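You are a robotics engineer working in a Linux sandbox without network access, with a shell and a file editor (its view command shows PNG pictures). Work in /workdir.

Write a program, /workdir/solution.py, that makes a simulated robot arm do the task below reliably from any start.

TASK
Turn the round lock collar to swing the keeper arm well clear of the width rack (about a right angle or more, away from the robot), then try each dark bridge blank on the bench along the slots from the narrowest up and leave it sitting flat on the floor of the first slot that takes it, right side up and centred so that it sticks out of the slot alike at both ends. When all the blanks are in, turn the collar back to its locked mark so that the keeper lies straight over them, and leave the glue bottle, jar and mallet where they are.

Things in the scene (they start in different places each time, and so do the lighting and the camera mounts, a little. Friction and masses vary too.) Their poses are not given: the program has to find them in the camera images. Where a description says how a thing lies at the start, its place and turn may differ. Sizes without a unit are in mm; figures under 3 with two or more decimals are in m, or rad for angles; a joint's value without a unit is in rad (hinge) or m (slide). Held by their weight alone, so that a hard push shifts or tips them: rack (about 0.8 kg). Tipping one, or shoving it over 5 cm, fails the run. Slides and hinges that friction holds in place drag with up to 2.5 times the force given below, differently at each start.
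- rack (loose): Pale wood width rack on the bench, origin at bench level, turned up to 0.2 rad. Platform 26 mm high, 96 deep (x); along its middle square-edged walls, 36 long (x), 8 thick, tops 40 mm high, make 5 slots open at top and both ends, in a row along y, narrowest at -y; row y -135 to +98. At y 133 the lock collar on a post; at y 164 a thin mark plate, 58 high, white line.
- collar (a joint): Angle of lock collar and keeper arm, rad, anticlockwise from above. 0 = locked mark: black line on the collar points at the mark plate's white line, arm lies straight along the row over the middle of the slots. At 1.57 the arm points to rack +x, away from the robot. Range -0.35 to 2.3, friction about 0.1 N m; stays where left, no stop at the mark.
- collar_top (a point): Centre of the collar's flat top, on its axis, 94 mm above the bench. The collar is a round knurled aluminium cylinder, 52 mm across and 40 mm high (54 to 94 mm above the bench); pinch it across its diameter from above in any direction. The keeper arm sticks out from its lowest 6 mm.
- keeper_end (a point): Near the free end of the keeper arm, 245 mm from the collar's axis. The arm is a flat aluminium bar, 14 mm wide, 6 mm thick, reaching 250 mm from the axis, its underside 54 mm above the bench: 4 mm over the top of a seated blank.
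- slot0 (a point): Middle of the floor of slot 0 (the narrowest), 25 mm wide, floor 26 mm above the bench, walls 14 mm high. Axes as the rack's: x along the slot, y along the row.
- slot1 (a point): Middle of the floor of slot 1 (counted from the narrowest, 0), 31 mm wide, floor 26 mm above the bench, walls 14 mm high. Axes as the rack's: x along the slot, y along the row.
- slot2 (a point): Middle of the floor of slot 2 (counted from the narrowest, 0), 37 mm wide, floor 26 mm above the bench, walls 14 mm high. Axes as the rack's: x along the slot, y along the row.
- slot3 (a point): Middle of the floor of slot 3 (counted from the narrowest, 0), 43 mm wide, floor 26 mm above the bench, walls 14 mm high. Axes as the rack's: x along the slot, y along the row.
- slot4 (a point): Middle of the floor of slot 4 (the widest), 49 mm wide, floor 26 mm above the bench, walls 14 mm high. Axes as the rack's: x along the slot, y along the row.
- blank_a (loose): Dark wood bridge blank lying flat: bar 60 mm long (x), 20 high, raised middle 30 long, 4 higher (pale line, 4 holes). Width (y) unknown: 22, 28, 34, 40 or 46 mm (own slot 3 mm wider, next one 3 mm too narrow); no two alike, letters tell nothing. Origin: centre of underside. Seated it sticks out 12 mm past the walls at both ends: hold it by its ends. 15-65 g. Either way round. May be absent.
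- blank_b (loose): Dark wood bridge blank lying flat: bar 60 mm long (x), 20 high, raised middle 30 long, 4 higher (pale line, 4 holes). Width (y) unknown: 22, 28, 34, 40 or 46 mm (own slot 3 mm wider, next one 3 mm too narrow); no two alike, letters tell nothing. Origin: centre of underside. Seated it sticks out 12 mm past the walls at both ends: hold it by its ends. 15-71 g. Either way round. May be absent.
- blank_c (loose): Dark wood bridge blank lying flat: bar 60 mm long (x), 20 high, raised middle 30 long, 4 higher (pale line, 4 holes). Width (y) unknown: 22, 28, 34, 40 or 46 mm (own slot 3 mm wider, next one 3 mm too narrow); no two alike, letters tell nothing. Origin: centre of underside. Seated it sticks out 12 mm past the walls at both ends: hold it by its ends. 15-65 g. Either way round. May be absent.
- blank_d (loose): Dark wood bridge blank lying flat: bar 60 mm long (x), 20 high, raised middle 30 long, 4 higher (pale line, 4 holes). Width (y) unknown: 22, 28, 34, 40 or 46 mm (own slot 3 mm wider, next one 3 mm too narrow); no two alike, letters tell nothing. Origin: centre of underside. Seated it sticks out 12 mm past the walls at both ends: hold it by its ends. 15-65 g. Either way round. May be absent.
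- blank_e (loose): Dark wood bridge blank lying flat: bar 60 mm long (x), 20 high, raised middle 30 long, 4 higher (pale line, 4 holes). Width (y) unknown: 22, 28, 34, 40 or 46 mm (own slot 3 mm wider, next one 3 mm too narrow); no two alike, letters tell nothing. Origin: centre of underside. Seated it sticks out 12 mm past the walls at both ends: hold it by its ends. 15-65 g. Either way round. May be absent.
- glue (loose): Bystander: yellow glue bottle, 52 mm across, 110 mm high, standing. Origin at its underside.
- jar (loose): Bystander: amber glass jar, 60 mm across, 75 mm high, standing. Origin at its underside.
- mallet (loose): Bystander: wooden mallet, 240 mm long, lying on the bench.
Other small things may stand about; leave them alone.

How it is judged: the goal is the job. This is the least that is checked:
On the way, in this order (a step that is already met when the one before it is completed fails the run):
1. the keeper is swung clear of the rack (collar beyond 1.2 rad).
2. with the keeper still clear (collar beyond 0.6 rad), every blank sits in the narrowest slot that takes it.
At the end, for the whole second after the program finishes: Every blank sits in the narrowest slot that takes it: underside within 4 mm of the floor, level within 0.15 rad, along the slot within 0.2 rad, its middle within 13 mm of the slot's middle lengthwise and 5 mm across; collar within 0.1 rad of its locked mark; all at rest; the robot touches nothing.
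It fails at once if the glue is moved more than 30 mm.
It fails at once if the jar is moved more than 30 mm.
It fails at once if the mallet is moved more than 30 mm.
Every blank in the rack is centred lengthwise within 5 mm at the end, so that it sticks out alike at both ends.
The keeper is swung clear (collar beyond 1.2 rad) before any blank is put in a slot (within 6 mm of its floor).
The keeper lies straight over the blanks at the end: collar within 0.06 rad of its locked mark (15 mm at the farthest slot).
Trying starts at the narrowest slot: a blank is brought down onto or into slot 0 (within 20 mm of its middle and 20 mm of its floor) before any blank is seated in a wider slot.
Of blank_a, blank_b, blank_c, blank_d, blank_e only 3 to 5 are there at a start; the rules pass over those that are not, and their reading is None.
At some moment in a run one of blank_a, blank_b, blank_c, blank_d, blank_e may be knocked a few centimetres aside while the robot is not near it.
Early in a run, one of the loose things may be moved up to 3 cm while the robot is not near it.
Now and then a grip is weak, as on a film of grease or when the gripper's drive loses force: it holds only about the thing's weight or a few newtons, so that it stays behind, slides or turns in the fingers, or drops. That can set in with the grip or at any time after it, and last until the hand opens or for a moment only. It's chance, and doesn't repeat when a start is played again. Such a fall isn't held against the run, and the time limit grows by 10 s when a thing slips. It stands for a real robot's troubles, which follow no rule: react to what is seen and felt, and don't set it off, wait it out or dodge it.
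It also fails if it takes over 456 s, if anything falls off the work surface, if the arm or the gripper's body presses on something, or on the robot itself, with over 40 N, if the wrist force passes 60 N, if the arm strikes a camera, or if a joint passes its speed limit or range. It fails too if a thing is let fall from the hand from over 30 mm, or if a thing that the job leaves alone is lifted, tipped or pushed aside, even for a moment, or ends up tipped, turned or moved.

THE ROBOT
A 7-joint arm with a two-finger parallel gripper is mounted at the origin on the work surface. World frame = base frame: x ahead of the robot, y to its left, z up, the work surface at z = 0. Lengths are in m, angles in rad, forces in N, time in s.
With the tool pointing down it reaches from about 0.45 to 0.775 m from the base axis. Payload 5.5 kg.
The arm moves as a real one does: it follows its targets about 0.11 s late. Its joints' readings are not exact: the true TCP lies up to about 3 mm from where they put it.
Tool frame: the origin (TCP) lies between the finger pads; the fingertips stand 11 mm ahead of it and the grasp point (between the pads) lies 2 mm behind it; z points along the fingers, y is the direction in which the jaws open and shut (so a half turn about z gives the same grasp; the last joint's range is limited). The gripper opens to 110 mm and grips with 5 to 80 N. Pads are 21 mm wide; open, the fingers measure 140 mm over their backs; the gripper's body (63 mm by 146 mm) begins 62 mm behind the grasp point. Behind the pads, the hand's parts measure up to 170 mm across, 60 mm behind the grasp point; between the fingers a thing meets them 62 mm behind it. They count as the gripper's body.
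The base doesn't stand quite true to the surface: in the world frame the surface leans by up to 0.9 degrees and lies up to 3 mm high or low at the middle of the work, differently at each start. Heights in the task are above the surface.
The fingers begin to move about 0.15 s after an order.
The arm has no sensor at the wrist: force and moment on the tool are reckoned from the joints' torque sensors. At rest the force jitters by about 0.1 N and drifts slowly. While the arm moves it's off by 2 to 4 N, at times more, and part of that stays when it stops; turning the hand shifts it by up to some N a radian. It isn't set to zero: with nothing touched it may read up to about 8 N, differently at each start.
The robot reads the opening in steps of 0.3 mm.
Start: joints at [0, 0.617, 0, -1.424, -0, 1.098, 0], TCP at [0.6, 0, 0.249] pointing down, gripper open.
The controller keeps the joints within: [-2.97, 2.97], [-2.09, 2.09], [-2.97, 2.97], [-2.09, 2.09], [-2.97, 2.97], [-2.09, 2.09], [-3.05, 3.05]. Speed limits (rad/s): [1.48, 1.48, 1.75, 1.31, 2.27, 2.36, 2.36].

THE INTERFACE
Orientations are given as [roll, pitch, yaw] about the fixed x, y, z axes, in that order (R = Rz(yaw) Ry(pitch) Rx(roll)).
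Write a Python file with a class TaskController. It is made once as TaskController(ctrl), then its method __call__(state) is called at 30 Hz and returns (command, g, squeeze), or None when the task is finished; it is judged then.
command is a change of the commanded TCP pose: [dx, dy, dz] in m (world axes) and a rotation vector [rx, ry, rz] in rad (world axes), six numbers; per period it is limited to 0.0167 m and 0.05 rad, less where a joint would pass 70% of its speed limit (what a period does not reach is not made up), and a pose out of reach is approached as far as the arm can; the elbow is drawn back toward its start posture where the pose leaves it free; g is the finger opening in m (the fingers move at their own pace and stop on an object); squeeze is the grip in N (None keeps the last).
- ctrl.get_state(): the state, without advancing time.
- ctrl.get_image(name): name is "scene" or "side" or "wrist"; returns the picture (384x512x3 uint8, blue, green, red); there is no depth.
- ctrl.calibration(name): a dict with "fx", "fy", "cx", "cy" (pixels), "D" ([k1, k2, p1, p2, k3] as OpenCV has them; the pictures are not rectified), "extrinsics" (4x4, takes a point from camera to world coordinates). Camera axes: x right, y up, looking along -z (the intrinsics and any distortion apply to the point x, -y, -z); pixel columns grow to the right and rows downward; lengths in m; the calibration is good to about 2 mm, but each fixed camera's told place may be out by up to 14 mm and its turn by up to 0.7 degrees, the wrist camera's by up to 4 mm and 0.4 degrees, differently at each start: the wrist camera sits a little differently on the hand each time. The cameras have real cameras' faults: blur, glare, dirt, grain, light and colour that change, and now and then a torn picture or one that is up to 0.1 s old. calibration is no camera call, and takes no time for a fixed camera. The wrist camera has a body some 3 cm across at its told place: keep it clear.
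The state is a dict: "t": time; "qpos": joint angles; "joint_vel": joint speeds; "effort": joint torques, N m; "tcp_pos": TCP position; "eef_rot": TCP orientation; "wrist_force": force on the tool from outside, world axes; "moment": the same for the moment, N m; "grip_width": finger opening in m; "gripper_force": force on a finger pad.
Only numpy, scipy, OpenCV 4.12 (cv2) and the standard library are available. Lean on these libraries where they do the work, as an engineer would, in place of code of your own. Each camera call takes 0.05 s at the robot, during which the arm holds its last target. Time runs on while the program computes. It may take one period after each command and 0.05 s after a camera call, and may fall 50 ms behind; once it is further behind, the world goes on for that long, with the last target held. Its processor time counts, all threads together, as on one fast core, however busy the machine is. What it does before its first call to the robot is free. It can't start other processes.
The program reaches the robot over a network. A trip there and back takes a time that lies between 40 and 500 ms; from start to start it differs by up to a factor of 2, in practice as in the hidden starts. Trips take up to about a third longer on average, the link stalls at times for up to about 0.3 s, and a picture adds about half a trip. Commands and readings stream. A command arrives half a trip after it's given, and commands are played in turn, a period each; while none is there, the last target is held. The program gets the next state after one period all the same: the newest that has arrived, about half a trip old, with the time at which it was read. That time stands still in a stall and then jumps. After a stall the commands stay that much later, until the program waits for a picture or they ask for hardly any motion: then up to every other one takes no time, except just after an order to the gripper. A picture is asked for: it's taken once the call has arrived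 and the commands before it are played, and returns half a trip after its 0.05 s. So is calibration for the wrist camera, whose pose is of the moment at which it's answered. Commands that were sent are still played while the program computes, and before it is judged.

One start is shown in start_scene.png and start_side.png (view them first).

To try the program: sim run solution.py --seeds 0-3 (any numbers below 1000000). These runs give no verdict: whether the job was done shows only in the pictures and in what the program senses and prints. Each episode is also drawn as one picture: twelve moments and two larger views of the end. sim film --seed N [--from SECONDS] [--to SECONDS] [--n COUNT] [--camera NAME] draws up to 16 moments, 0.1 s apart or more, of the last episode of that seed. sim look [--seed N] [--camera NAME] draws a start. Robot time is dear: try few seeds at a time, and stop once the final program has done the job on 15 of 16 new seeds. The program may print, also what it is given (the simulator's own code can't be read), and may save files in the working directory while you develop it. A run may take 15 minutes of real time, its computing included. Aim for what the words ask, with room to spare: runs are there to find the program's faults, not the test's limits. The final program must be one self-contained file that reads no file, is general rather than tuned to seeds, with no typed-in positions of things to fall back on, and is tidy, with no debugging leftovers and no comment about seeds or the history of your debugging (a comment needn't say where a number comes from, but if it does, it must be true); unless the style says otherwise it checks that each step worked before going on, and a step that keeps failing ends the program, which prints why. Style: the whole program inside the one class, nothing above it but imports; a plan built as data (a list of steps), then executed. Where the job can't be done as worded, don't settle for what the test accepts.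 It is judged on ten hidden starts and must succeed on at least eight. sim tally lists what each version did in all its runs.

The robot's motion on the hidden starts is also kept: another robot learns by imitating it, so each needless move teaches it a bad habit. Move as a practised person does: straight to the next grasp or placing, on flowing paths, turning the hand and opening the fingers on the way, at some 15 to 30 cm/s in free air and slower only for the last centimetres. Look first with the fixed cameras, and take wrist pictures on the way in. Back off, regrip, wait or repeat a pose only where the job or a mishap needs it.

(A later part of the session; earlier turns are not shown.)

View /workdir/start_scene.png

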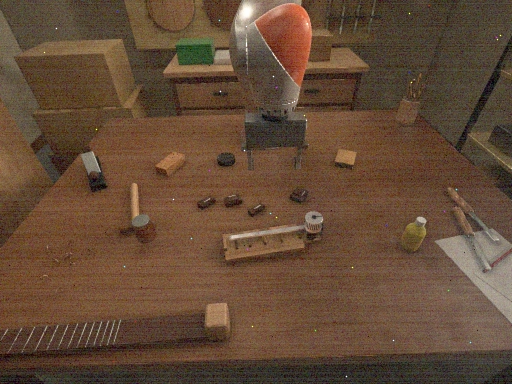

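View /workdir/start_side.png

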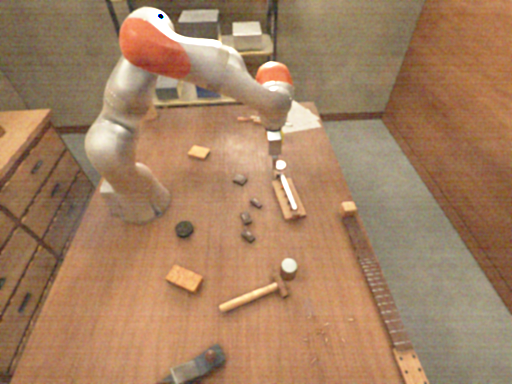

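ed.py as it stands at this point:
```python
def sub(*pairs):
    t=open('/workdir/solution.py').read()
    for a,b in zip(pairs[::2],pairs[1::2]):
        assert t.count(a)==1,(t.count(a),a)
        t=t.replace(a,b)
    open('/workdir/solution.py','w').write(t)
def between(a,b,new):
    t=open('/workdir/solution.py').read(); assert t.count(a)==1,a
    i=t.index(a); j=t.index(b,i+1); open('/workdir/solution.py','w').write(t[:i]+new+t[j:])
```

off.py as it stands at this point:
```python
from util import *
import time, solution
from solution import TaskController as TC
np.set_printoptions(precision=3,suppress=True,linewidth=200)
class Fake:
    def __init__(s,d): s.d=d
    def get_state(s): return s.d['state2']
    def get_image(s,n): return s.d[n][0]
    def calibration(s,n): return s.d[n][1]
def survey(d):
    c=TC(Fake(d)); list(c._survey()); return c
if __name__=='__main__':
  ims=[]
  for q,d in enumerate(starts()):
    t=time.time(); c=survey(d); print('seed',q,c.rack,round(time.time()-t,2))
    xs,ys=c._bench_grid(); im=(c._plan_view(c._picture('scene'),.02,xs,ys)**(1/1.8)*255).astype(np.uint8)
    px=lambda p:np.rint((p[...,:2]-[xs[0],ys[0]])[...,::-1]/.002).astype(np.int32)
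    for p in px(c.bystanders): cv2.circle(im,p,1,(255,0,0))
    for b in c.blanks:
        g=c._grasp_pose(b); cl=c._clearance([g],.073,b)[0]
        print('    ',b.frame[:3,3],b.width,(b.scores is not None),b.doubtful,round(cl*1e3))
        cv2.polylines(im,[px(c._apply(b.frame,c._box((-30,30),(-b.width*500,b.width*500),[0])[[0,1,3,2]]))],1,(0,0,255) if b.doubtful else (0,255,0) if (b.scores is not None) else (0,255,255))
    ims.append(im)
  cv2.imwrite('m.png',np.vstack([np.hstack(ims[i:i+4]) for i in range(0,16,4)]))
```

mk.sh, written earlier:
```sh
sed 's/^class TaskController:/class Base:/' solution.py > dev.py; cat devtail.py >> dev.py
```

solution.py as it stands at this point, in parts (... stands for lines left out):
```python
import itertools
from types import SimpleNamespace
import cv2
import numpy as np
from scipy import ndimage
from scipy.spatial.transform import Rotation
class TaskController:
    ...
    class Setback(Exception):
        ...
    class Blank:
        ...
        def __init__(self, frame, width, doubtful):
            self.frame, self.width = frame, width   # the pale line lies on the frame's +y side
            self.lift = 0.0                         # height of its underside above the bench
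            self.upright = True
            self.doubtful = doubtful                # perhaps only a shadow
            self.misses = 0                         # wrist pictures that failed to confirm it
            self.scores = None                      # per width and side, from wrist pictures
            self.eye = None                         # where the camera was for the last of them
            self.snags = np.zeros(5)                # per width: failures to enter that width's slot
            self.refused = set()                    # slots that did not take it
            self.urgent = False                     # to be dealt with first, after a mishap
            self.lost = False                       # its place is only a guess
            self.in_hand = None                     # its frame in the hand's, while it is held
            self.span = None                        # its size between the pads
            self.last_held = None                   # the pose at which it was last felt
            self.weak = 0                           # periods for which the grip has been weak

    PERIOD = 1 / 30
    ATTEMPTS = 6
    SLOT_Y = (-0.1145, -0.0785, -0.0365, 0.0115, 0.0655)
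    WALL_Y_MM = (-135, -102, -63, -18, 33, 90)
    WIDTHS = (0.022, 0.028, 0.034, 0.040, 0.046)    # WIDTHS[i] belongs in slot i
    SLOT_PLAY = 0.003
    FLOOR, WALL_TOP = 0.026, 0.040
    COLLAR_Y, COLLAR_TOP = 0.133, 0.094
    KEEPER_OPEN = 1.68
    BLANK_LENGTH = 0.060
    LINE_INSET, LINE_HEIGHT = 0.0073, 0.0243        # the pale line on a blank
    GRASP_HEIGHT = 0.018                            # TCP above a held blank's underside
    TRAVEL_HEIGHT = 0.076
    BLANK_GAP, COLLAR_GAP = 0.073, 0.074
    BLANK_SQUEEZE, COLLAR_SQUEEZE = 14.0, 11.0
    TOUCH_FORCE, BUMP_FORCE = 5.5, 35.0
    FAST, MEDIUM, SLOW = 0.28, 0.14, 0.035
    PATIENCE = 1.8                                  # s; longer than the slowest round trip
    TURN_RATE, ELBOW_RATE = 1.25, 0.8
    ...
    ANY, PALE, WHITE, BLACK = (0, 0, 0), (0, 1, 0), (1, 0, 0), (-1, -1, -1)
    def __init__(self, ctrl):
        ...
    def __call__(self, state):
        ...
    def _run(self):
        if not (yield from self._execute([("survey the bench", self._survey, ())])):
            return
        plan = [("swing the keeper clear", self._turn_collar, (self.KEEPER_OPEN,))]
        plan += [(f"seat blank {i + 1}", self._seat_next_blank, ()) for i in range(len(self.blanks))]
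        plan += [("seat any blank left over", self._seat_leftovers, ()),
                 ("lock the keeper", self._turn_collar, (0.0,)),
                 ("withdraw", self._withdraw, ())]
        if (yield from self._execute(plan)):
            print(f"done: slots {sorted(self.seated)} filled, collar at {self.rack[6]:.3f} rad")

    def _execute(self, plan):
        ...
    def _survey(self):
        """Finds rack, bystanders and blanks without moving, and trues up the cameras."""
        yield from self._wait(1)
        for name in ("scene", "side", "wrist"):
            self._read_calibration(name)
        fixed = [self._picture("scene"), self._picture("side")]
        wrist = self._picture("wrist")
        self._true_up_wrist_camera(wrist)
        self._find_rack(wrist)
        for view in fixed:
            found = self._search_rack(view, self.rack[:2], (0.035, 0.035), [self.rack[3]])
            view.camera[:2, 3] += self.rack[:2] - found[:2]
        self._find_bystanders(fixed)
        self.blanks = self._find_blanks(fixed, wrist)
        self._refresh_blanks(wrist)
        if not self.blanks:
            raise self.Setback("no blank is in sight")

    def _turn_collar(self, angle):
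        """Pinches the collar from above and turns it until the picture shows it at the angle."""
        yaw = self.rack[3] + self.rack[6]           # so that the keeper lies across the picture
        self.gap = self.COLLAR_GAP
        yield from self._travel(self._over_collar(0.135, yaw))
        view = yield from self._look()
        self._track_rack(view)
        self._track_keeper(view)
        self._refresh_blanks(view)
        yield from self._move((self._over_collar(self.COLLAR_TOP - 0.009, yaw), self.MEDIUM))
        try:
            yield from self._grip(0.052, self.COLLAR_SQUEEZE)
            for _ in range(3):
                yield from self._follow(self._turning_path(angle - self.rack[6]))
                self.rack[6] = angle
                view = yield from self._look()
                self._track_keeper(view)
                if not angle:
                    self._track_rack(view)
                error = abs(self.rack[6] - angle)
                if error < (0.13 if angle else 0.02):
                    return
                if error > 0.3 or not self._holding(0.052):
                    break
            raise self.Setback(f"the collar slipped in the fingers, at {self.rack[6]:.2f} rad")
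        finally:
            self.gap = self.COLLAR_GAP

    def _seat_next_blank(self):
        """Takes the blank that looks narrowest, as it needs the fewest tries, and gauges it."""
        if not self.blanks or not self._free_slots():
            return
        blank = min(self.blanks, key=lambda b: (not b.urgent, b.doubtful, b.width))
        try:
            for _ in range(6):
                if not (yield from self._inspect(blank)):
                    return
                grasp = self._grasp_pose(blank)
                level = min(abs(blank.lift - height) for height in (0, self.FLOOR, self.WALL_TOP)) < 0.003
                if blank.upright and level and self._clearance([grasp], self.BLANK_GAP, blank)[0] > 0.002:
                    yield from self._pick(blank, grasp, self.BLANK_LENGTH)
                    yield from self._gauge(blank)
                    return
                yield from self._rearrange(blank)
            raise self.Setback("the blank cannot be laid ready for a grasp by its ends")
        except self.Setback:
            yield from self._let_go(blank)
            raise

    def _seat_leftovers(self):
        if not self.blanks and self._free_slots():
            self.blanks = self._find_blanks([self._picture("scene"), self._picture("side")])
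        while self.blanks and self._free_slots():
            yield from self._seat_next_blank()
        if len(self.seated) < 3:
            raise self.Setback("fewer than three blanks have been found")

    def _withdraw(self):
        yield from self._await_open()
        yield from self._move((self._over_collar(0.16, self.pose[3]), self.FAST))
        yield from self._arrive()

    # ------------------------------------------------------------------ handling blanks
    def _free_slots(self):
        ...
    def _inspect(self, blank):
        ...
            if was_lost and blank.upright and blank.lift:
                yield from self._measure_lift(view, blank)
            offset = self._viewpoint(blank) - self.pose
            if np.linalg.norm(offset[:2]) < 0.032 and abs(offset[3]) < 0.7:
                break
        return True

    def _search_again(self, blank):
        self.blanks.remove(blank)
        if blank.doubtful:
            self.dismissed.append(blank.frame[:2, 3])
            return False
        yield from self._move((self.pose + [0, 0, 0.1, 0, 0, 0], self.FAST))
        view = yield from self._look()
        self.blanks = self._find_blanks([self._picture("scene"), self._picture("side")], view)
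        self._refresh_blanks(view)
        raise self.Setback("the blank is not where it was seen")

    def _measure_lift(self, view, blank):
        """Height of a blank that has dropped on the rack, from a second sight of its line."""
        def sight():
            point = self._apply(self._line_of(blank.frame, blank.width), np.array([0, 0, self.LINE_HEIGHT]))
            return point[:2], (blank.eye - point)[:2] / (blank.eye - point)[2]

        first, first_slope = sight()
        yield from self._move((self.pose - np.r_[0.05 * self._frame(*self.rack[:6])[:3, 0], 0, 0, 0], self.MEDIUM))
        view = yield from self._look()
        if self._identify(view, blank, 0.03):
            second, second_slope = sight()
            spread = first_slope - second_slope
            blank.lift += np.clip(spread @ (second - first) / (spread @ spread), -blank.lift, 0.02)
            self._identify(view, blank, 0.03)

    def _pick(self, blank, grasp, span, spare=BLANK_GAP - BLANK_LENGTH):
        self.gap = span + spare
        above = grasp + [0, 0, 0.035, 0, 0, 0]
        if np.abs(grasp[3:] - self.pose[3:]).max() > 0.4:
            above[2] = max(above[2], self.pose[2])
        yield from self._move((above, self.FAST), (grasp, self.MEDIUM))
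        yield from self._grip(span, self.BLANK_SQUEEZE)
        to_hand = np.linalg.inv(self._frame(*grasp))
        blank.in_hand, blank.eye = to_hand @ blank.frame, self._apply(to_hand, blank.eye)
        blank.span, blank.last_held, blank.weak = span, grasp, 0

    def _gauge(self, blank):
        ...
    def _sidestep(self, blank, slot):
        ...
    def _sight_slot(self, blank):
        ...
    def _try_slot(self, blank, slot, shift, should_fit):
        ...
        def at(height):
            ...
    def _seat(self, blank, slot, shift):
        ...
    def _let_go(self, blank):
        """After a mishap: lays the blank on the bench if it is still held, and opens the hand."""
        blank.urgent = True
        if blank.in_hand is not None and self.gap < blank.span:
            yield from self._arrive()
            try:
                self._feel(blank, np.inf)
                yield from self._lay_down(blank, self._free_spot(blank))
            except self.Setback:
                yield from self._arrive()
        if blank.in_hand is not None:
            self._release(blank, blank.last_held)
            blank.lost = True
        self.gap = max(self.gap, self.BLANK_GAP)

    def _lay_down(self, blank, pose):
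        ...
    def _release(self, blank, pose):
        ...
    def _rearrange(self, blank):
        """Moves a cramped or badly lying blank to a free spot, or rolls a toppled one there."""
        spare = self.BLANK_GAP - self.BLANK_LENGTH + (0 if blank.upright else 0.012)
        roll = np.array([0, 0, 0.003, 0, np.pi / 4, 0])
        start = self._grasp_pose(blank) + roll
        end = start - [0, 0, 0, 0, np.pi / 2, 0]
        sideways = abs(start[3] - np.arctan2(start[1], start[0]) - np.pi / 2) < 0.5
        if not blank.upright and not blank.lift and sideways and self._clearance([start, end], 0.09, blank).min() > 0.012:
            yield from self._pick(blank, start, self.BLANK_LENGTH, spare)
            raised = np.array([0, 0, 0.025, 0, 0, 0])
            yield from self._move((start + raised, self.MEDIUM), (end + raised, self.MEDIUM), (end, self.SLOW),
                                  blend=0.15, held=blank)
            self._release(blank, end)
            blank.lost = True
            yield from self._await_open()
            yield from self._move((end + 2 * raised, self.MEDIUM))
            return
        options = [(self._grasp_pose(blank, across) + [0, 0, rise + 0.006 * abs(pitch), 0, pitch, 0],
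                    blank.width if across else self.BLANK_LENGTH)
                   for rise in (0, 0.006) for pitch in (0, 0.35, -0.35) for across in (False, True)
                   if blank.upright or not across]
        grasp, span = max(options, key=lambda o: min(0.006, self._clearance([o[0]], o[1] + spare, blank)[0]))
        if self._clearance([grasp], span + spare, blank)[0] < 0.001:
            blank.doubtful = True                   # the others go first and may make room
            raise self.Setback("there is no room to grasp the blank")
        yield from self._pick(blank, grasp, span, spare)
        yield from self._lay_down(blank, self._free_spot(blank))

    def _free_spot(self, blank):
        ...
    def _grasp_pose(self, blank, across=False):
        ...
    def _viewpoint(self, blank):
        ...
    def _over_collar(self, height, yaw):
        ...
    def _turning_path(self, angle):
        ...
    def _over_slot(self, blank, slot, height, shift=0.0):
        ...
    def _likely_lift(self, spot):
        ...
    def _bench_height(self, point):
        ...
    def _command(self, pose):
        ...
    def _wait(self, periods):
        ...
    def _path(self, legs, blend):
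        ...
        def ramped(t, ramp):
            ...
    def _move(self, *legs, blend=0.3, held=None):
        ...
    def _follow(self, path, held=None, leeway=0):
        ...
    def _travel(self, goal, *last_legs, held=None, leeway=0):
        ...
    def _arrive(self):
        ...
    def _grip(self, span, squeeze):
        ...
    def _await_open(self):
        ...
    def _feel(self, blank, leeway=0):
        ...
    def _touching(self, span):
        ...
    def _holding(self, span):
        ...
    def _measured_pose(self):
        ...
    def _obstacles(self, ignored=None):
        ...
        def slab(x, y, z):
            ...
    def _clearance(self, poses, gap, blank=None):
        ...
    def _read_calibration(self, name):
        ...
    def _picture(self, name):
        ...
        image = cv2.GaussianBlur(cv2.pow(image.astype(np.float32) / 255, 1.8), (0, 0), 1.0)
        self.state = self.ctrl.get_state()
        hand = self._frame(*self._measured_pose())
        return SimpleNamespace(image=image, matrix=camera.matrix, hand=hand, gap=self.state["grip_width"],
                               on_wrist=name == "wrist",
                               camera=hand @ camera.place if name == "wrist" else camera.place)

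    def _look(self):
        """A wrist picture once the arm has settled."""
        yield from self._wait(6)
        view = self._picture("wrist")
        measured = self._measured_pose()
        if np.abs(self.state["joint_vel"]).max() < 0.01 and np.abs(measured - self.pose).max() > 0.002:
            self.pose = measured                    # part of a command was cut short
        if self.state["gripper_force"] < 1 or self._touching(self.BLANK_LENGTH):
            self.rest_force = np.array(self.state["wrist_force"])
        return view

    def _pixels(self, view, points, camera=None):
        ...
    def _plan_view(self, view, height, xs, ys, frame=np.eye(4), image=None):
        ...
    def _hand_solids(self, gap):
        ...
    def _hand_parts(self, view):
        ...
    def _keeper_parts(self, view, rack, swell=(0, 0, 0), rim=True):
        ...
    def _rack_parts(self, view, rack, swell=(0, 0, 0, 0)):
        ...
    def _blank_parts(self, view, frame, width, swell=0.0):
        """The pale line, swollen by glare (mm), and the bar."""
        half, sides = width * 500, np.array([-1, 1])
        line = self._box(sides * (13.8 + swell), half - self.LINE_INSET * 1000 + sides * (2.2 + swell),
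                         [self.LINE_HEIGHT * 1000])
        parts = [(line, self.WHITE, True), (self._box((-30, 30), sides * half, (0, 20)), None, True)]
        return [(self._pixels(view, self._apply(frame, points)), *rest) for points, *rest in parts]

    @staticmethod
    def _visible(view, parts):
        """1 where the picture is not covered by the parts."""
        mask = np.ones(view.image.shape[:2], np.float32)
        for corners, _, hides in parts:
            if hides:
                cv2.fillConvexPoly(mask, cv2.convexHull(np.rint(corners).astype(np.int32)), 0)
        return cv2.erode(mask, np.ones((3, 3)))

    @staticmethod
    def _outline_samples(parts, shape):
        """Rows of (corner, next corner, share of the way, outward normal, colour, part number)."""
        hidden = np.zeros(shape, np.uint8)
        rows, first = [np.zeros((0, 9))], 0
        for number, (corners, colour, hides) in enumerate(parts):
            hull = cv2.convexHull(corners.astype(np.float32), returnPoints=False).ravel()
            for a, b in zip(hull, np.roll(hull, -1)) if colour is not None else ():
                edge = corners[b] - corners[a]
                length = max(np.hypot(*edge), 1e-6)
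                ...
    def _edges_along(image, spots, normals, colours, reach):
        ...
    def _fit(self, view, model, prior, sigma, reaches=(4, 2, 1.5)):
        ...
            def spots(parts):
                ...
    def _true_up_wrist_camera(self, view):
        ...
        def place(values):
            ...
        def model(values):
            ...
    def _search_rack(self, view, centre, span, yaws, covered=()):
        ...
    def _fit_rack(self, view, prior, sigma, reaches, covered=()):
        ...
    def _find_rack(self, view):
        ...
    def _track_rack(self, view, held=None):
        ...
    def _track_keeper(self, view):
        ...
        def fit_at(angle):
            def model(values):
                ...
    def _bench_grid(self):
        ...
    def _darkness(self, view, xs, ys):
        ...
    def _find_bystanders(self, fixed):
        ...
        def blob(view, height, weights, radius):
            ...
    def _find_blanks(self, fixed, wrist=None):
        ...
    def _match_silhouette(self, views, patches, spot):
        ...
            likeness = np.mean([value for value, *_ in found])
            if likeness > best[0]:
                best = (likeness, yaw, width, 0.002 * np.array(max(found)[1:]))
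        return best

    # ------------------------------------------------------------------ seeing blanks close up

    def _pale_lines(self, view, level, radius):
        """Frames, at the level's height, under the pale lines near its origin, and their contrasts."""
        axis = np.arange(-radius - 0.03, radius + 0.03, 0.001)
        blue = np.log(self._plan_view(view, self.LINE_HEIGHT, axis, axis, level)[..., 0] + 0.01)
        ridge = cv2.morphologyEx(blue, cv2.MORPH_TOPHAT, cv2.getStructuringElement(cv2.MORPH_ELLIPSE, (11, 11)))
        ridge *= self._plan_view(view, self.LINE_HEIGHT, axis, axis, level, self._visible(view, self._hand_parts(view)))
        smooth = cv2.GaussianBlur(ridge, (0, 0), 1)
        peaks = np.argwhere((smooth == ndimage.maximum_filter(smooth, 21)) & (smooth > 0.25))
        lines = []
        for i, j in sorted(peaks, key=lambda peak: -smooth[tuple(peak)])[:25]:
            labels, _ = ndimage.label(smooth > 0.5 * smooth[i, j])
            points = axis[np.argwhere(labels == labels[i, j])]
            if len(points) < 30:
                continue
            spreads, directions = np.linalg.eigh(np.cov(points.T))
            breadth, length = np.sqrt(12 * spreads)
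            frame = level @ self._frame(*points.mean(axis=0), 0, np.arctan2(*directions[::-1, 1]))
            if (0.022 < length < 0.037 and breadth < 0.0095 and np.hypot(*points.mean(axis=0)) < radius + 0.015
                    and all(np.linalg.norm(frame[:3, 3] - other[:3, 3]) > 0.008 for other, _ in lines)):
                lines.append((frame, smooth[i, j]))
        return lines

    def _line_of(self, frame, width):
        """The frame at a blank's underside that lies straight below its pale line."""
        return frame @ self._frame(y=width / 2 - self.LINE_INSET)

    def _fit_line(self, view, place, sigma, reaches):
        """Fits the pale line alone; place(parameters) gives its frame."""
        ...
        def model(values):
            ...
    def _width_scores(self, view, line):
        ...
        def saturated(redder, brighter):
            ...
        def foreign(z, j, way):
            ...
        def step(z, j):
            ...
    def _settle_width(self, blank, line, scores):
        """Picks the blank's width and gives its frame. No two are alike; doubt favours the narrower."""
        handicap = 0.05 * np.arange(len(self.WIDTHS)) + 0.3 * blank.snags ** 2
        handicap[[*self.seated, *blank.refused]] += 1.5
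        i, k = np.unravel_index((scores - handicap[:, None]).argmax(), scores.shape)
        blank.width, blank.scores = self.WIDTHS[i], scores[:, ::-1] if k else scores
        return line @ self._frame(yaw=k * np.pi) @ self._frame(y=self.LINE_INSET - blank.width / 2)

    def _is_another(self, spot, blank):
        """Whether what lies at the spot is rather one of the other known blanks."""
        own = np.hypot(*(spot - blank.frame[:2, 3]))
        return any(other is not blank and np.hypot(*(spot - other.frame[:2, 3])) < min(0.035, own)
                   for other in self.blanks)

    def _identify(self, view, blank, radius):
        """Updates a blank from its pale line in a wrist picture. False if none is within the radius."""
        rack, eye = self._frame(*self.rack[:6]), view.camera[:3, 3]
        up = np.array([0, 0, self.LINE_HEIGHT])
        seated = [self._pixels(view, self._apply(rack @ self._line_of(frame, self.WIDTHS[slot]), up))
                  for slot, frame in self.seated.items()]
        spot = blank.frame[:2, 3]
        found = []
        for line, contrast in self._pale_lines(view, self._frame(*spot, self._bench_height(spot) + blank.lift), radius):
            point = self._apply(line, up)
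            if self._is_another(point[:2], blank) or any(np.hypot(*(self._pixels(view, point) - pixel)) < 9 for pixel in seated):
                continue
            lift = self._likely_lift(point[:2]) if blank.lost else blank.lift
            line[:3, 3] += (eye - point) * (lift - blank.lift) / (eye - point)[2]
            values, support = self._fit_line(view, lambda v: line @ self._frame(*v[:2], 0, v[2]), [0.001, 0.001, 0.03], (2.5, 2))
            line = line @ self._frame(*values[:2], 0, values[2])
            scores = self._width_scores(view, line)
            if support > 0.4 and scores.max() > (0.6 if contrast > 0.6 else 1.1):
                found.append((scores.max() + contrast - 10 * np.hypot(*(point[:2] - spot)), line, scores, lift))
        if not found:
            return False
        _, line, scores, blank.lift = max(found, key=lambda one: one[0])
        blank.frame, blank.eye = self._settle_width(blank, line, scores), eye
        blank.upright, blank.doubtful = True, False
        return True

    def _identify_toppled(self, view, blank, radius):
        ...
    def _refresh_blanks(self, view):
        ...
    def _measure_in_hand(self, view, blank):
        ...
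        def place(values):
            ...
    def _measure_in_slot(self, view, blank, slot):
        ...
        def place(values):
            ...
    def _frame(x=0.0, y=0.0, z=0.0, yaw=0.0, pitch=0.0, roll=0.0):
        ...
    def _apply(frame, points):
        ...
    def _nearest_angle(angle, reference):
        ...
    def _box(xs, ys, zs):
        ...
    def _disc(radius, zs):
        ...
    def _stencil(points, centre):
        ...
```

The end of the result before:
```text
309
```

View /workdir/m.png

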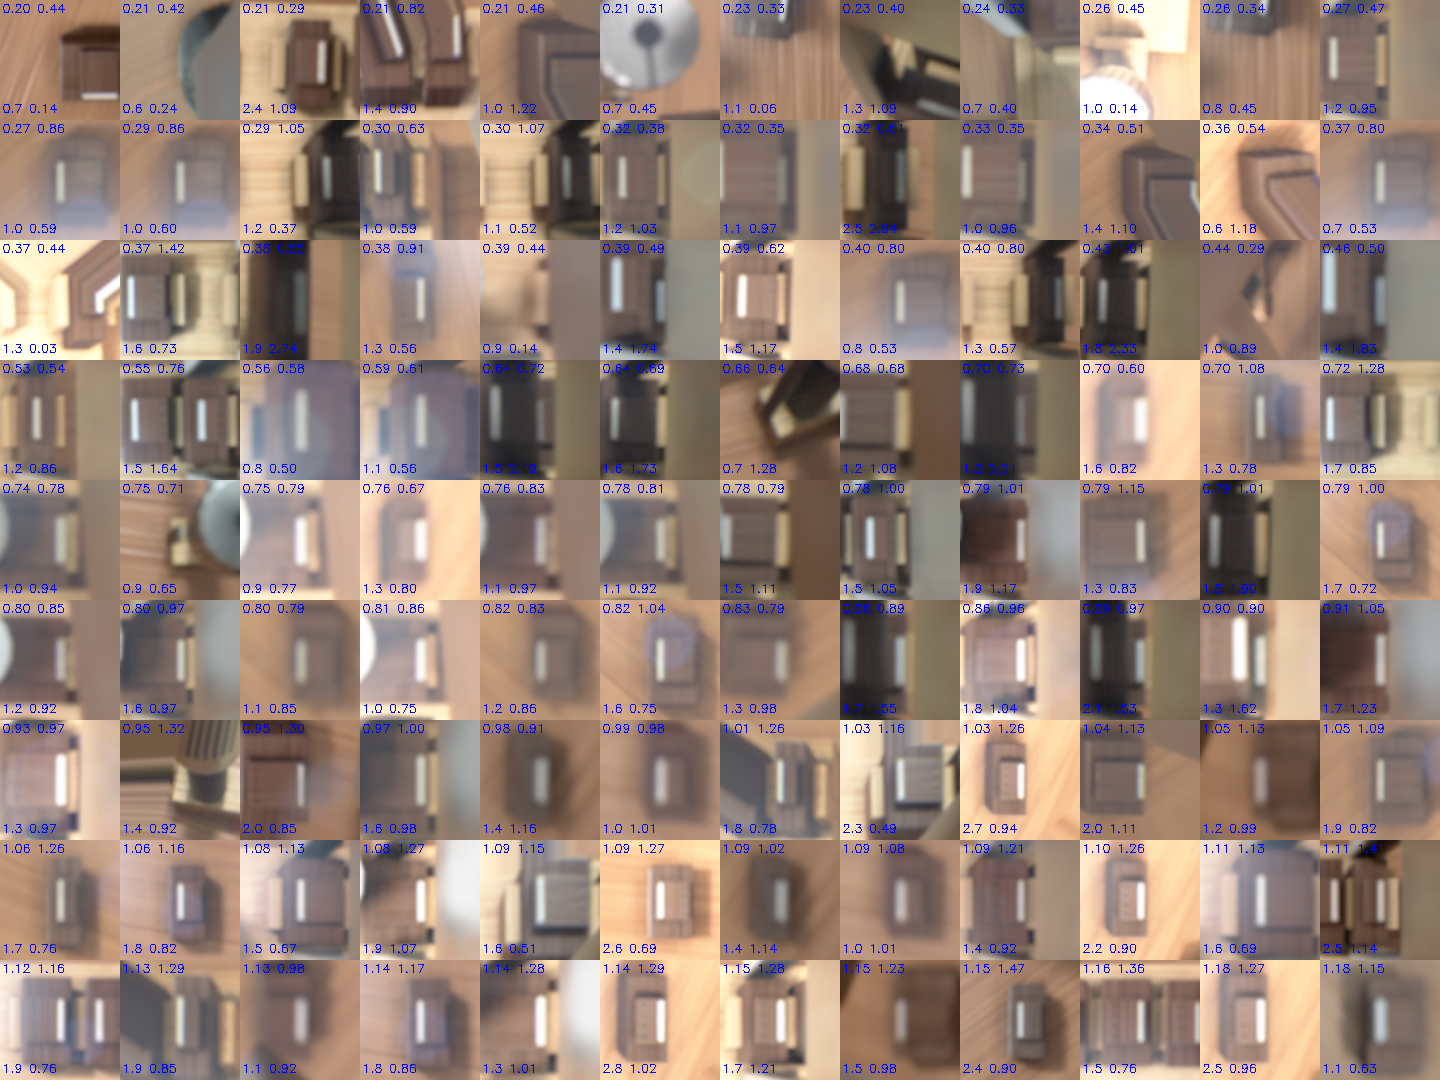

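```bash
cd /workdir && cat > e.py <<'E'
from ed import *
between("    def _pale_lines(","    def _line_of(",'''    def _pale_lines(self, view, level, radius, covered):
        """Frames, at the level's height, under the pale lines near its origin, and their contrasts."""
        axis = np.arange(-radius - 0.03, radius + 0.03, 0.001)
        blue = np.log(self._plan_view(view, self.LINE_HEIGHT, axis, axis, level)[..., 0] + 0.01)
        ridge = cv2.morphologyEx(blue, cv2.MORPH_TOPHAT, cv2.getStructuringElement(cv2.MORPH_ELLIPSE, (11, 11)))
        ridge *= self._plan_view(view, self.LINE_HEIGHT, axis, axis, level, self._visible(view, covered))
        smooth = cv2.GaussianBlur(ridge, (0, 0), 1)
        peaks = np.argwhere((smooth == ndimage.maximum_filter(smooth, 21)) & (smooth > 0.45))
        lines = []
        for i, j in sorted(peaks, key=lambda peak: -smooth[tuple(peak)])[:25]:
            labels, _ = ndimage.label(smooth > 0.5 * smooth[i, j])
            points = axis[np.argwhere(labels == labels[i, j])]
            if len(points) < 30:
                continue
            spreads, directions = np.linalg.eigh(np.cov(points.T))
            breadth, length = np.sqrt(12 * spreads)
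            frame = level @ self._frame(*points.mean(axis=0), 0, np.arctan2(*directions[::-1, 1]))
            if (0.022 < length < 0.037 and breadth < 0.0095 and np.hypot(*points.mean(axis=0)) < radius + 0.015
                    and all(np.linalg.norm(frame[:3, 3] - other[:3, 3]) > 0.008 for other, _ in lines)
                    and self._on_dark_wood(view, frame)):
                lines.append((frame, smooth[i, j]))
        return lines

    def _on_dark_wood(self, view, line):
        """Whether the line has darker wood on all four sides, unlike grain, glints and edges."""
        xs, ys = 0.001 * np.arange(-26, 27), 0.001 * np.arange(-6, 7)
        green = self._plan_view(view, self.LINE_HEIGHT, xs, ys, line)[..., 1] + 0.01
        around = [np.median(part) for part in (green[:8, 4:9], green[-8:, 4:9], green[16:37, :2], green[16:37, -2:])]
        bench = np.median(view.image[:260:4, ::4, 1]) + 0.01
        return np.median(green[16:37, 5:8]) > 1.4 * max(around) and np.median(around) < bench

''')
between("        seated = [self._pixels(view, self._apply(rack @ self._line_of","            lift = self._likely_lift(point",'''        lookalikes = [self._apply(self._line_of(frame, self.WIDTHS[slot]), up) for slot, frame in self.seated.items()]
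        lookalikes += [(0, (y + 4) / 1000, self.WALL_TOP) for y in self.WALL_Y_MM]
        lookalikes = self._pixels(view, self._apply(rack, np.array(lookalikes)))
        may_be_on_rack = blank.lost or blank.lift
        covered = (self._keeper_parts if may_be_on_rack else self._rack_parts)(view, self.rack)
        spot = blank.frame[:2, 3]
        level = self._frame(*spot, self._bench_height(spot) + blank.lift)
        found = []
        for line, contrast in self._pale_lines(view, level, radius, self._hand_parts(view) + covered):
            point = self._apply(line, up)
            if self._is_another(point[:2], blank) or np.hypot(*(lookalikes - self._pixels(view, point)).T).min() < 7:
                continue
''')
E
python3 e.py; cat > t16.py <<'E'
exec(open('t11.py').read().split('H=np')[0])
def f(view,line):
        self=c
        xs, ys = 0.001 * np.arange(-26, 27), 0.001 * np.arange(-6, 7)
        green = self._plan_view(view, self.LINE_HEIGHT, xs, ys, line)[..., 1] + 0.01
        around = [np.median(part) for part in (green[:8, 4:9], green[-8:, 4:9], green[16:37, :2], green[16:37, -2:])]
        bench = np.median(view.image[:260:4, ::4, 1]) + 0.01
        return np.median(green[16:37, 5:8])/ max(around) , np.median(around) / bench
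ims=[]
A=np.array([f(d['view'],d['line']) for d in hv]); print(len(hv),np.sort(A[:,0])[:30],np.sort(A[:,1])[-30:])
for d,a in zip(hv,A):
    if not c._pale_lines(d['view'],d['line'],.005,c._hand_parts(d['view'])) or a[0]<1.7 or a[1]>.8:
        ax=np.arange(-.04,.04,.0005); im=c._plan_view(d['view'],.0243,ax,ax,d['line']); im=(np.clip(im,0,1)**(1/2.2)*255).astype(np.uint8); cv2.putText(im,'%.2f %.2f'%tuple(a),(2,12),0,.4,(255,0,0)); ims.append(im)
sheet(ims,8)
E
python3 t16.py
```

View /workdir/m.png

```text
103 [0.59 0.77 0.81 1.   1.01 1.29 1.43 1.5  1.59 1.75 1.76 1.77 1.78 1.81 1.83 1.86 1.87 1.93 1.97 1.99 2.33 2.35 2.37 2.41 2.52 2.62 2.63 2.67 2.7  2.71] [0.56 0.57 0.57 0.57 0.57 0.58 0.59 0.59 0.6  0.61 0.62 0.62 0.62 0.65 0.65 0.65 0.67 0.68 0.7  0.7  0.71 0.71 0.72 0.72 0.73 0.77 0.79 0.85 0.85 0.86]
```

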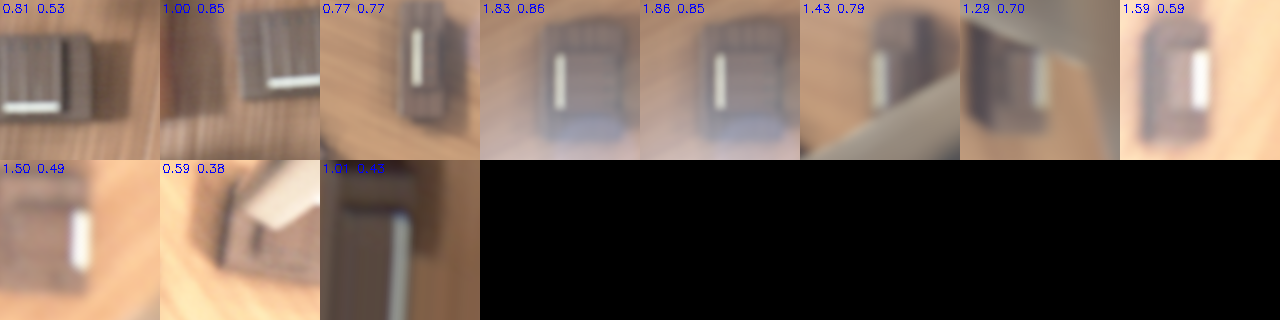

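```bash
cd /workdir && cat > e.py <<'E'
from ed import *
between("    def _on_dark_wood(","    def _line_of(",'''    def _on_dark_wood(self, view, line):
        """Whether dark wood lies beyond both ends of the line and beside it, unlike a glint or an edge."""
        xs, ys = 0.001 * np.arange(-26, 27), 0.001 * np.arange(-6, 7)
        green = self._plan_view(view, self.LINE_HEIGHT, xs, ys, line)[..., 1] + 0.01
        side = min(np.median(green[16:37, :2]), np.median(green[16:37, -2:]))
        around = [np.median(green[:8, 4:9]), np.median(green[-8:, 4:9]), side]
        bench = np.median(view.image[:260:4, ::4, 1]) + 0.01
        return np.median(green[16:37, 5:8]) > 1.4 * max(around) and np.median(around) < bench

''')
sub("""            self.urgent = False                     # to be dealt with first, after a mishap
""","""            self.rank = 0                           # lower ranks are dealt with first
""",
"""        plan += [("seat any blank left over", self._seat_leftovers, ()),
""","""        plan += [("look for overlooked blanks", self._recheck_bench, ()),
                 ("seat any blank left over", self._seat_leftovers, ()),
""",
"""        fixed = [self._picture("scene"), self._picture("side")]
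        wrist""","""        fixed = self._fixed_pictures()
        wrist""",
"""    def _look(self):
""","""    def _fixed_pictures(self):
        return [self._picture("scene"), self._picture("side")]

    def _look(self):
""",
"""        yaw = self.rack[3] + self.rack[6]           # so that the keeper lies across the picture
        self.gap = self.COLLAR_GAP
        yield from self._travel(self._over_collar(0.135, yaw))
        view = yield from self._look()
        self._track_rack(view)
""","""        view = yield from self._look_at_collar()
        self._track_rack(view)
""",
"self.COLLAR_TOP - 0.009, yaw)","self.COLLAR_TOP - 0.009, self.pose[3])",
"""    def _seat_next_blank(self):
        \"\"\"Takes the blank that looks narrowest, as it needs the fewest tries, and gauges it.\"\"\"
        if not self.blanks or not self._free_slots():
            return
        blank = min(self.blanks, key=lambda b: (not b.urgent, b.doubtful, b.width))
""","""    def _look_at_collar(self):
        \"\"\"A picture on the way down to the collar, with the keeper lying across it.\"\"\"
        self.gap = self.COLLAR_GAP
        yield from self._travel(self._over_collar(0.135, self.rack[3] + self.rack[6]))
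        return (yield from self._look())

    def _seat_next_blank(self, doubtful_too=False):
        \"\"\"Takes the blank that looks narrowest, as it needs the fewest tries, and gauges it.\"\"\"
        waiting = [blank for blank in self.blanks if doubtful_too or not blank.doubtful]
        if not waiting or not self._free_slots():
            return
        blank = min(waiting, key=lambda b: (b.rank, b.doubtful, b.width))
""",
"        blank.urgent = True\n        if blank.in_hand is not None and","        if blank.in_hand is not None and",
"            blank.lost = True\n        self.gap = max","            blank.lost = True\n        blank.rank -= blank.lost\n        self.gap = max",
"            blank.doubtful = True                   # the others go first and may make room","            blank.rank += 2                         # the others go first and may make room",
"blank)[0] < 0.001:","blank)[0] < 0.002:",
"""        above = grasp + [0, 0, 0.035, 0, 0, 0]
        if np.abs(grasp[3:] - self.pose[3:]).max() > 0.4:
            above[2] = max(above[2], self.pose[2])
""","""        turning = np.abs(grasp[3:] - self.pose[3:]).max() > 0.3
        rise = max(0.035, turning * (self.pose[2] - grasp[2]))
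        above = np.r_[self._apply(self._frame(*grasp), np.array([0, 0, rise])), grasp[3:]]
""",
"blank.upright, blank.doubtful = True, False","blank.upright, blank.doubtful, blank.misses = True, False, 0",
)
between("    def _seat_leftovers(","    def _withdraw(",'''    def _recheck_bench(self):
        """Shadows move with the arm, so a dark spot counts only if it is still there from the collar."""
        self.blanks = [blank for blank in self.blanks if not blank.doubtful]
        suspects = self._find_blanks(self._fixed_pictures()) if self._free_slots() else []
        if suspects:
            view = yield from self._look_at_collar()
            for blank in self._find_blanks(self._fixed_pictures(), view):
                if self._distance(blank, suspects) < 0.02 < self._distance(blank, self.blanks):
                    blank.doubtful, blank.misses = True, 1
                    self.blanks.append(blank)
            self._refresh_blanks(view)

    def _seat_leftovers(self):
        while self.blanks and self._free_slots():
            yield from self._seat_next_blank(doubtful_too=True)
        if len(self.seated) < 3:
            raise self.Setback("fewer than three blanks have been found")

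''')
between("    def _search_again(","    def _measure_lift(",'''    def _search_again(self, blank):
        """Looks with the fixed cameras for a blank that is not at its place. False if there never was one."""
        blank.misses += 1
        if blank.doubtful or blank.misses % 2 == 0:
            self.dismissed.append(blank.frame[:2, 3])
        if not blank.doubtful:
            yield from self._move((np.r_[self.pose[:2], 0.18, self.pose[3:]], self.FAST))
            view = yield from self._look()
            others = [other for other in self.blanks if other is not blank]
            found = [new for new in self._find_blanks(self._fixed_pictures(), view)
                     if self._distance(new, others) > 0.025]
            if found:
                blank.frame = min(found, key=lambda new: self._distance(new, [blank])).frame
                blank.lift, blank.lost = 0.0, True
            if found or blank.scores is not None:
                raise self.Setback("the blank is not where it was seen")
        self.blanks.remove(blank)
        return False

''')
sub("""    def _is_another(self""","""    @staticmethod
    def _distance(blank, others):
        return min((np.hypot(*(blank.frame - other.frame)[:2, 3]) for other in others), default=np.inf)

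    def _is_another(self""")
E
python3 e.py; python3 off.py | grep -c True; python3 off.py | awk '/seed/{printf "\n%s %s:",$1,$2;next}{printf " %s/%s/%s",$(NF-2),$(NF-1),$NF}'; sh mk.sh; mv data/run_* r3/;  sim run dev.py --seeds 6,9,12,14
```

```text
37

seed 0: True/False/96 True/False/39 False/False/28 True/False/106 True/False/21
seed 1: False/False/40 True/False/28 True/False/10 False/False/78 True/False/64
seed 2: False/False/40 True/False/22 True/False/27 False/False/43 True/False/49
seed 3: False/False/43 False/False/67 True/False/56 False/False/46 True/False/26
seed 4: False/False/40 False/False/46 False/False/47 True/False/28 True/False/32
seed 5: False/False/58 False/False/88 True/False/84 True/False/21 True/False/44 False/True/0
seed 6: False/False/42 False/False/83 True/False/40
seed 7: False/False/52 False/False/149 False/False/36 True/False/63 False/True/0
seed 8: False/False/58 True/False/99 True/False/75
seed 9: False/False/50 True/False/57 False/False/28 False/False/7
seed 10: True/False/226 True/False/63 True/False/48
seed 11: False/False/110 True/False/45 False/False/65 True/False/44 False/False/20
seed 12: True/False/3 True/False/71 False/False/39 True/False/73
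seed 13: False/False/110 False/False/153 True/False/77
seed 14: False/False/93 False/False/84 True/False/6
seed 15: True/False/77 True/False/86 True/False/13seed 6: ran (41.82 s, 1.23 s of it while the program computed)
  peaks (forces smoothed over 0.04 s; joint_speed as a share of its limit): {'wrist_N': 22.25, 'joint_speed': 0.57}
  printed:
      3.6   rack d [-1.1 -0.6 -1.3 -1.6  0.   0.2  0.3] abs [ 1.2 -3.1  0.8] 0.76
      3.6   keeper 0.172 [ 0.4 -1.1]
      7.0   keeper 1.692 [ 0.8 -0.8]
      9.5 identify True [0.4046 0.1421 0.0008] 0.028 -> 0.022 0.0 (1.72, 0.7)
     13.1   in hand True 0.022 [  0.   0. -18.] [  0.5   0.2 -14.1] (2.85, 0.82)
     13.1   rack d [-0.6  0.3  1.5  4.3 -0.2 -0.4  0. ] abs [ 2.7 -3.3  0.4] 0.84
     14.0   try 0 0.0 True True [1.7]
     15.3   in slot 0 [-0.4  0.3] fz 3.4
     17.0 identify True [ 0.448  -0.0531  0.0023] 0.028 -> 0.028 0.0 (2.02, 0.01)
     19.8   in hand True 0.028 [  0.   0. -18.] [  0.2   0.4 -16.3] (2.78, 0.13)
     19.8   rack d [-0.1  0.6 -0.7  0.9 -0.1  0.5  0. ] abs [ 2.1 -3.4  0.9] 0.84
     20.8   try 1 0.0 True True [0.3]
     21.9   in slot 1 [-0.3 -0.1] fz 1.3
     24.3 identify True [ 0.4119 -0.2912  0.0013] 0.034 -> 0.04 0.0 (1.87, 0.07)
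     25.4 identify True [ 0.4118 -0.2927  0.0013] 0.04 -> 0.04 0.0 (1.88, 0.21)
     28.9   in hand True 0.034 [ -0.  -0. -18.] [ -2.6   0.2 -16.2] (2.36, 0.02)
     28.9   rack d [-0.2 -0.1 -0.6 -0.1  0.2  0.   0. ] abs [ 1.5 -3.2  0.9] 0.84
     29.8   try 2 0.0 True True [1.2]
     30.8   in slot 2 [ 0.  -0.4] fz 2.2
     35.2   rack d [ -2.3   0.2  -0.3 -18.6   0.    0.1   8.6] abs [ 1.2 -3.1  1. ] 0.75
     35.2   keeper 1.704 [ 0.8 -0.3]
     38.8   keeper 0.003 [ 0.  -0.6]
     38.8   rack d [ 0.8  0.8 -0.1  6.4 -0.1  0.1 -6. ] abs [ 1.1 -3.2  1.1] 0.7
    done: slots [0, 1, 2] filled, collar at -0.003 rad
    saved data/run_1799223561.15.pk
seed 9: ran (56.11 s, 0.97 s of it while the program computed)
  peaks (forces smoothed over 0.04 s; joint_speed as a share of its limit): {'wrist_N': 26.97, 'joint_speed': 0.56}
  printed:
      4.5   rack d [-1.2  1.4 -0.7  2.9 -0.   0.1  1.5] abs [-1.7  7.8 -2. ] 0.76
      4.5   keeper 0.08 [-0.1 -0.9]
      8.2   keeper 1.683 [-0.9  0.3]
     11.5 identify True [ 0.4951 -0.1019  0.0002] 0.034 -> 0.028 0.0 (1.75, 0.39)
     15.1   in hand True 0.028 [  0.   0. -18.] [  0.   -0.  -17.8] (2.94, 0.92)
     15.1   rack d [ 1.2 -0.5  0.8 -2.1  0.7 -0.2  0. ] abs [-0.8  8.6 -2.2] 0.83
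     16.0   try 0 0.0 False False [6.7]
     17.4   try 1 0.0 True True [-0.3]
     18.7   in slot 1 [-0.5  0.6] fz 0.9
     21.1 identify True [0.5126 0.0837 0.0005] 0.034 -> 0.034 0.0 (1.87, 0.73)
     24.7   in hand True 0.034 [  0.   0. -18.] [ -0.3   0.  -19.3] (2.98, 0.97)
     24.7   rack d [ 0.3  0.7 -2.7 -2.4  0.2  0.2  0. ] abs [-3.5  8.8 -1.9] 0.85
     26.9   try 0 -0.0 False False [26.1]
     29.1   try 2 0.0 True True [-0.3]
     30.4   in slot 2 [-0. -1.] fz 0.3
     33.6 identify True [ 0.3637 -0.3827  0.0004] 0.04 -> 0.04 0.0 (2.08, 0.79)
     37.8   in hand True 0.04 [  0.   0. -18.] [  0.2   0.1 -15.7] (3.03, 1.1)
     37.8   rack d [-0.1 -0.4  1.1 -0.5  0.2  0.2  0. ] abs [-2.4  9.  -1.8] 0.85
     40.1   try 0 -0.0025 False False [24.7]
     42.6   try 3 0.0 True True [0.7]
     44.0   in slot 3 [-0.2 -0. ] fz 0.3
     49.0   rack d [-2.1  0.7 -0.1 -1.8  0.   0.1  0.9] abs [-2.5  9.  -1.7] 0.75
     49.0   keeper 1.687 [-0.2 -0.5]
     52.7   keeper 0.006 [-0.2 -1. ]
     52.7   rack d [ 1.1  0.6 -0.1  9.  -0.   0.  -9. ] abs [-2.7  9.  -1.6] 0.74
    done: slots [1, 2, 3] filled, collar at -0.003 rad
    saved data/run_1799223565.52.pk
seed 12: ran (46.35 s, 2.64 s of it while the program computed)
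  peaks (forces smoothed over 0.04 s; joint_speed as a share of its limit): {'wrist_N': 13.41, 'joint_speed': 0.55}
  printed:
      4.5   rack d [-1.   0.5 -0.3  7.2 -0.1  0.2 -7. ] abs [ 1.7 -7.  -0.7] 0.77
      4.5   keeper -0.059 [-0.5 -0.7]
      8.3   keeper 1.676 [-0.9  0.4]
     11.6 identify True [0.4398 0.0665 0.0005] 0.022 -> 0.022 0.0 (3.04, 1.17)
     15.1   in hand True 0.022 [  0.   0. -18.] [ -0.8  -0.5 -22.1] (4.19, 1.24)
     15.1   rack d [ 1.7 -1.1 -0.3 -8.9  0.3 -0.3  0. ] abs [ 1.4 -6.6 -1. ] 0.85
     16.0   try 0 0.0 True True [0.2]
     17.3   in slot 0 None fz 1.2
     17.9   in slot 0 None fz 1.1
    17.9 s, seat blank 1: the blank does not sit properly in slot 0
     19.2 identify False [ 0.6111 -0.012   0.0345] 0.022 -> 0.022 0.033 (4.19, 1.24)
     19.9 identify False [ 0.6111 -0.012   0.0345] 0.022 -> 0.022 0.033 (4.19, 1.24)
     19.9 toppled True [0.7011 0.024  0.002 ] 0.0
     21.6 identify False [0.7011 0.024  0.002 ] 0.022 -> 0.022 0.0 (4.19, 1.24)
     22.3 identify False [0.7011 0.024  0.002 ] 0.022 -> 0.022 0.0 (4.19, 1.24)
     22.3 toppled True [0.6313 0.0839 0.0345] 0.033
     23.7 identify False [0.6313 0.0839 0.0345] 0.022 -> 0.022 0.033 (4.19, 1.24)
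     24.4 identify False [0.6313 0.0839 0.0345] 0.022 -> 0.022 0.033 (4.19, 1.24)
     24.4 toppled False [0.6313 0.0839 0.0345] 0.033
    26.5 s, seat blank 1: the blank is not where it was seen
     28.0 identify False [0.6313 0.0839 0.0345] 0.022 -> 0.022 0.033 (4.19, 1.24)
     28.7 identify False [0.6313 0.0839 0.0345] 0.022 -> 0.022 0.033 (4.19, 1.24)
     28.7 toppled False [0.6313 0.0839 0.0345] 0.033
    31.1 s, seat blank 1: the blank is not where it was seen
     32.6 identify False [0.6313 0.0839 0.0345] 0.022 -> 0.022 0.033 (4.19, 1.24)
     33.3 identify False [0.6313 0.0839 0.0345] 0.022 -> 0.022 0.033 (4.19, 1.24)
     33.3 toppled False [0.6313 0.0839 0.0345] 0.033
    35.5 s, seat blank 1: the blank is not where it was seen
     37.1 identify False [0.6313 0.0839 0.0345] 0.022 -> 0.022 0.033 (4.19, 1.24)
     37.7 identify False [0.6313 0.0839 0.0345] 0.022 -> 0.022 0.033 (4.19, 1.24)
     37.7 toppled False [0.6313 0.0839 0.0345] 0.033
    40.1 s, seat blank 1: the blank is not where it was seen
     41.5 identify False [0.6313 0.0839 0.0345] 0.022 -> 0.022 0.033 (4.19, 1.24)
     42.2 identify False [0.6313 0.0839 0.0345] 0.022 -> 0.022 0.033 (4.19, 1.24)
     42.2 toppled False [0.6313 0.0839 0.0345] 0.033
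    44.5 s, seat blank 1: the blank is not where it was seen
    giving up: 'seat blank 1' failed 6 times
    saved data/run_1799223566.24.pk
seed 14: ran (59.57 s, 1.05 s of it while the program computed)
  peaks (forces smoothed over 0.04 s; joint_speed as a share of its limit): {'wrist_N': 25.08, 'joint_speed': 0.57}
  printed:
      4.9   rack d [-1.3  1.6 -0.9  4.8 -0.1  0.2  3.8] abs [ 0.9 -2.  -2.4] 0.75
      4.9   keeper -0.114 [-0.2 -0.6]
      8.8   keeper 1.67 [-0.7  0.3]
     11.6 identify True [0.5145 0.3675 0.    ] 0.022 -> 0.022 0.0 (1.86, 0.24)
     16.1   in hand True 0.022 [ -0.   0. -18.] [ -0.2  -0.1 -19.8] (2.92, 0.49)
     16.1   rack d [ 1.5 -0.5 -0.4 -3.9  0.4 -0.2  0. ] abs [ 0.6 -1.6 -2.6] 0.86
     17.1   try 0 0.0 True True [1.1]
     18.4   in slot 0 [-0.3 -0.4] fz 0.5
     21.6 identify True [ 0.3471  0.2425 -0.0004] 0.034 -> 0.04 0.0 (2.14, 0.78)
     26.1   in hand True 0.04 [  0.   0. -18.] [ -0.4   0.1 -20.4] (2.81, 0.87)
     26.1   rack d [-0.1  0.3 -0.5 -0.4  0.3  0.1  0. ] abs [ 0.  -1.3 -2.5] 0.86
     28.3   try 1 0.0 False False [23.6]
     31.1   try 2 0.0 False False [25.4]
     32.7   try 3 0.0 True True [0.3]
     34.1   in slot 3 [-0.3 -0.3] fz 0.6
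     37.7 identify True [ 0.3523 -0.3422  0.0005] 0.04 -> 0.034 0.0 (2.09, 0.62)
     42.3   in hand True 0.034 [  0.   0. -18.] [ -0.1  -0.2 -18.9] (3.25, 1.03)
     42.3   rack d [ 0.1 -0.4  0.9 -0.7  0.1 -0.3  0. ] abs [ 0.9 -1.2 -2.7] 0.86
     43.2   try 1 0.0 False False [7.0]
     44.7   try 2 0.0 True True [-0.7]
     46.2   in slot 2 [-0.1  0.8] fz 0.8
     52.0   rack d [-1.8  0.8 -0.2  3.3  0.   0.1  0.3] abs [ 0.8 -1.2 -2.7] 0.78
     52.0   keeper 1.673 [-0.3 -0.3]
     56.0   keeper 0.007 [ 0.4 -0.4]
     56.0   rack d [ 0.7  0.5  0.2  3.6 -0.1  0.1 -5.1] abs [ 1.  -1.3 -2.6] 0.72
    done: slots [0, 2, 3] filled, collar at 0.002 rad
    saved data/run_1799223565.61.pk
seed 6 drawn, picture: /workdir/pics/film_50_6.png
seed 9 drawn, picture: /workdir/pics/film_50_9.png
seed 12 drawn, picture: /workdir/pics/film_50_12.png
seed 14 drawn, picture: /workdir/pics/film_50_14.png
4 run
```

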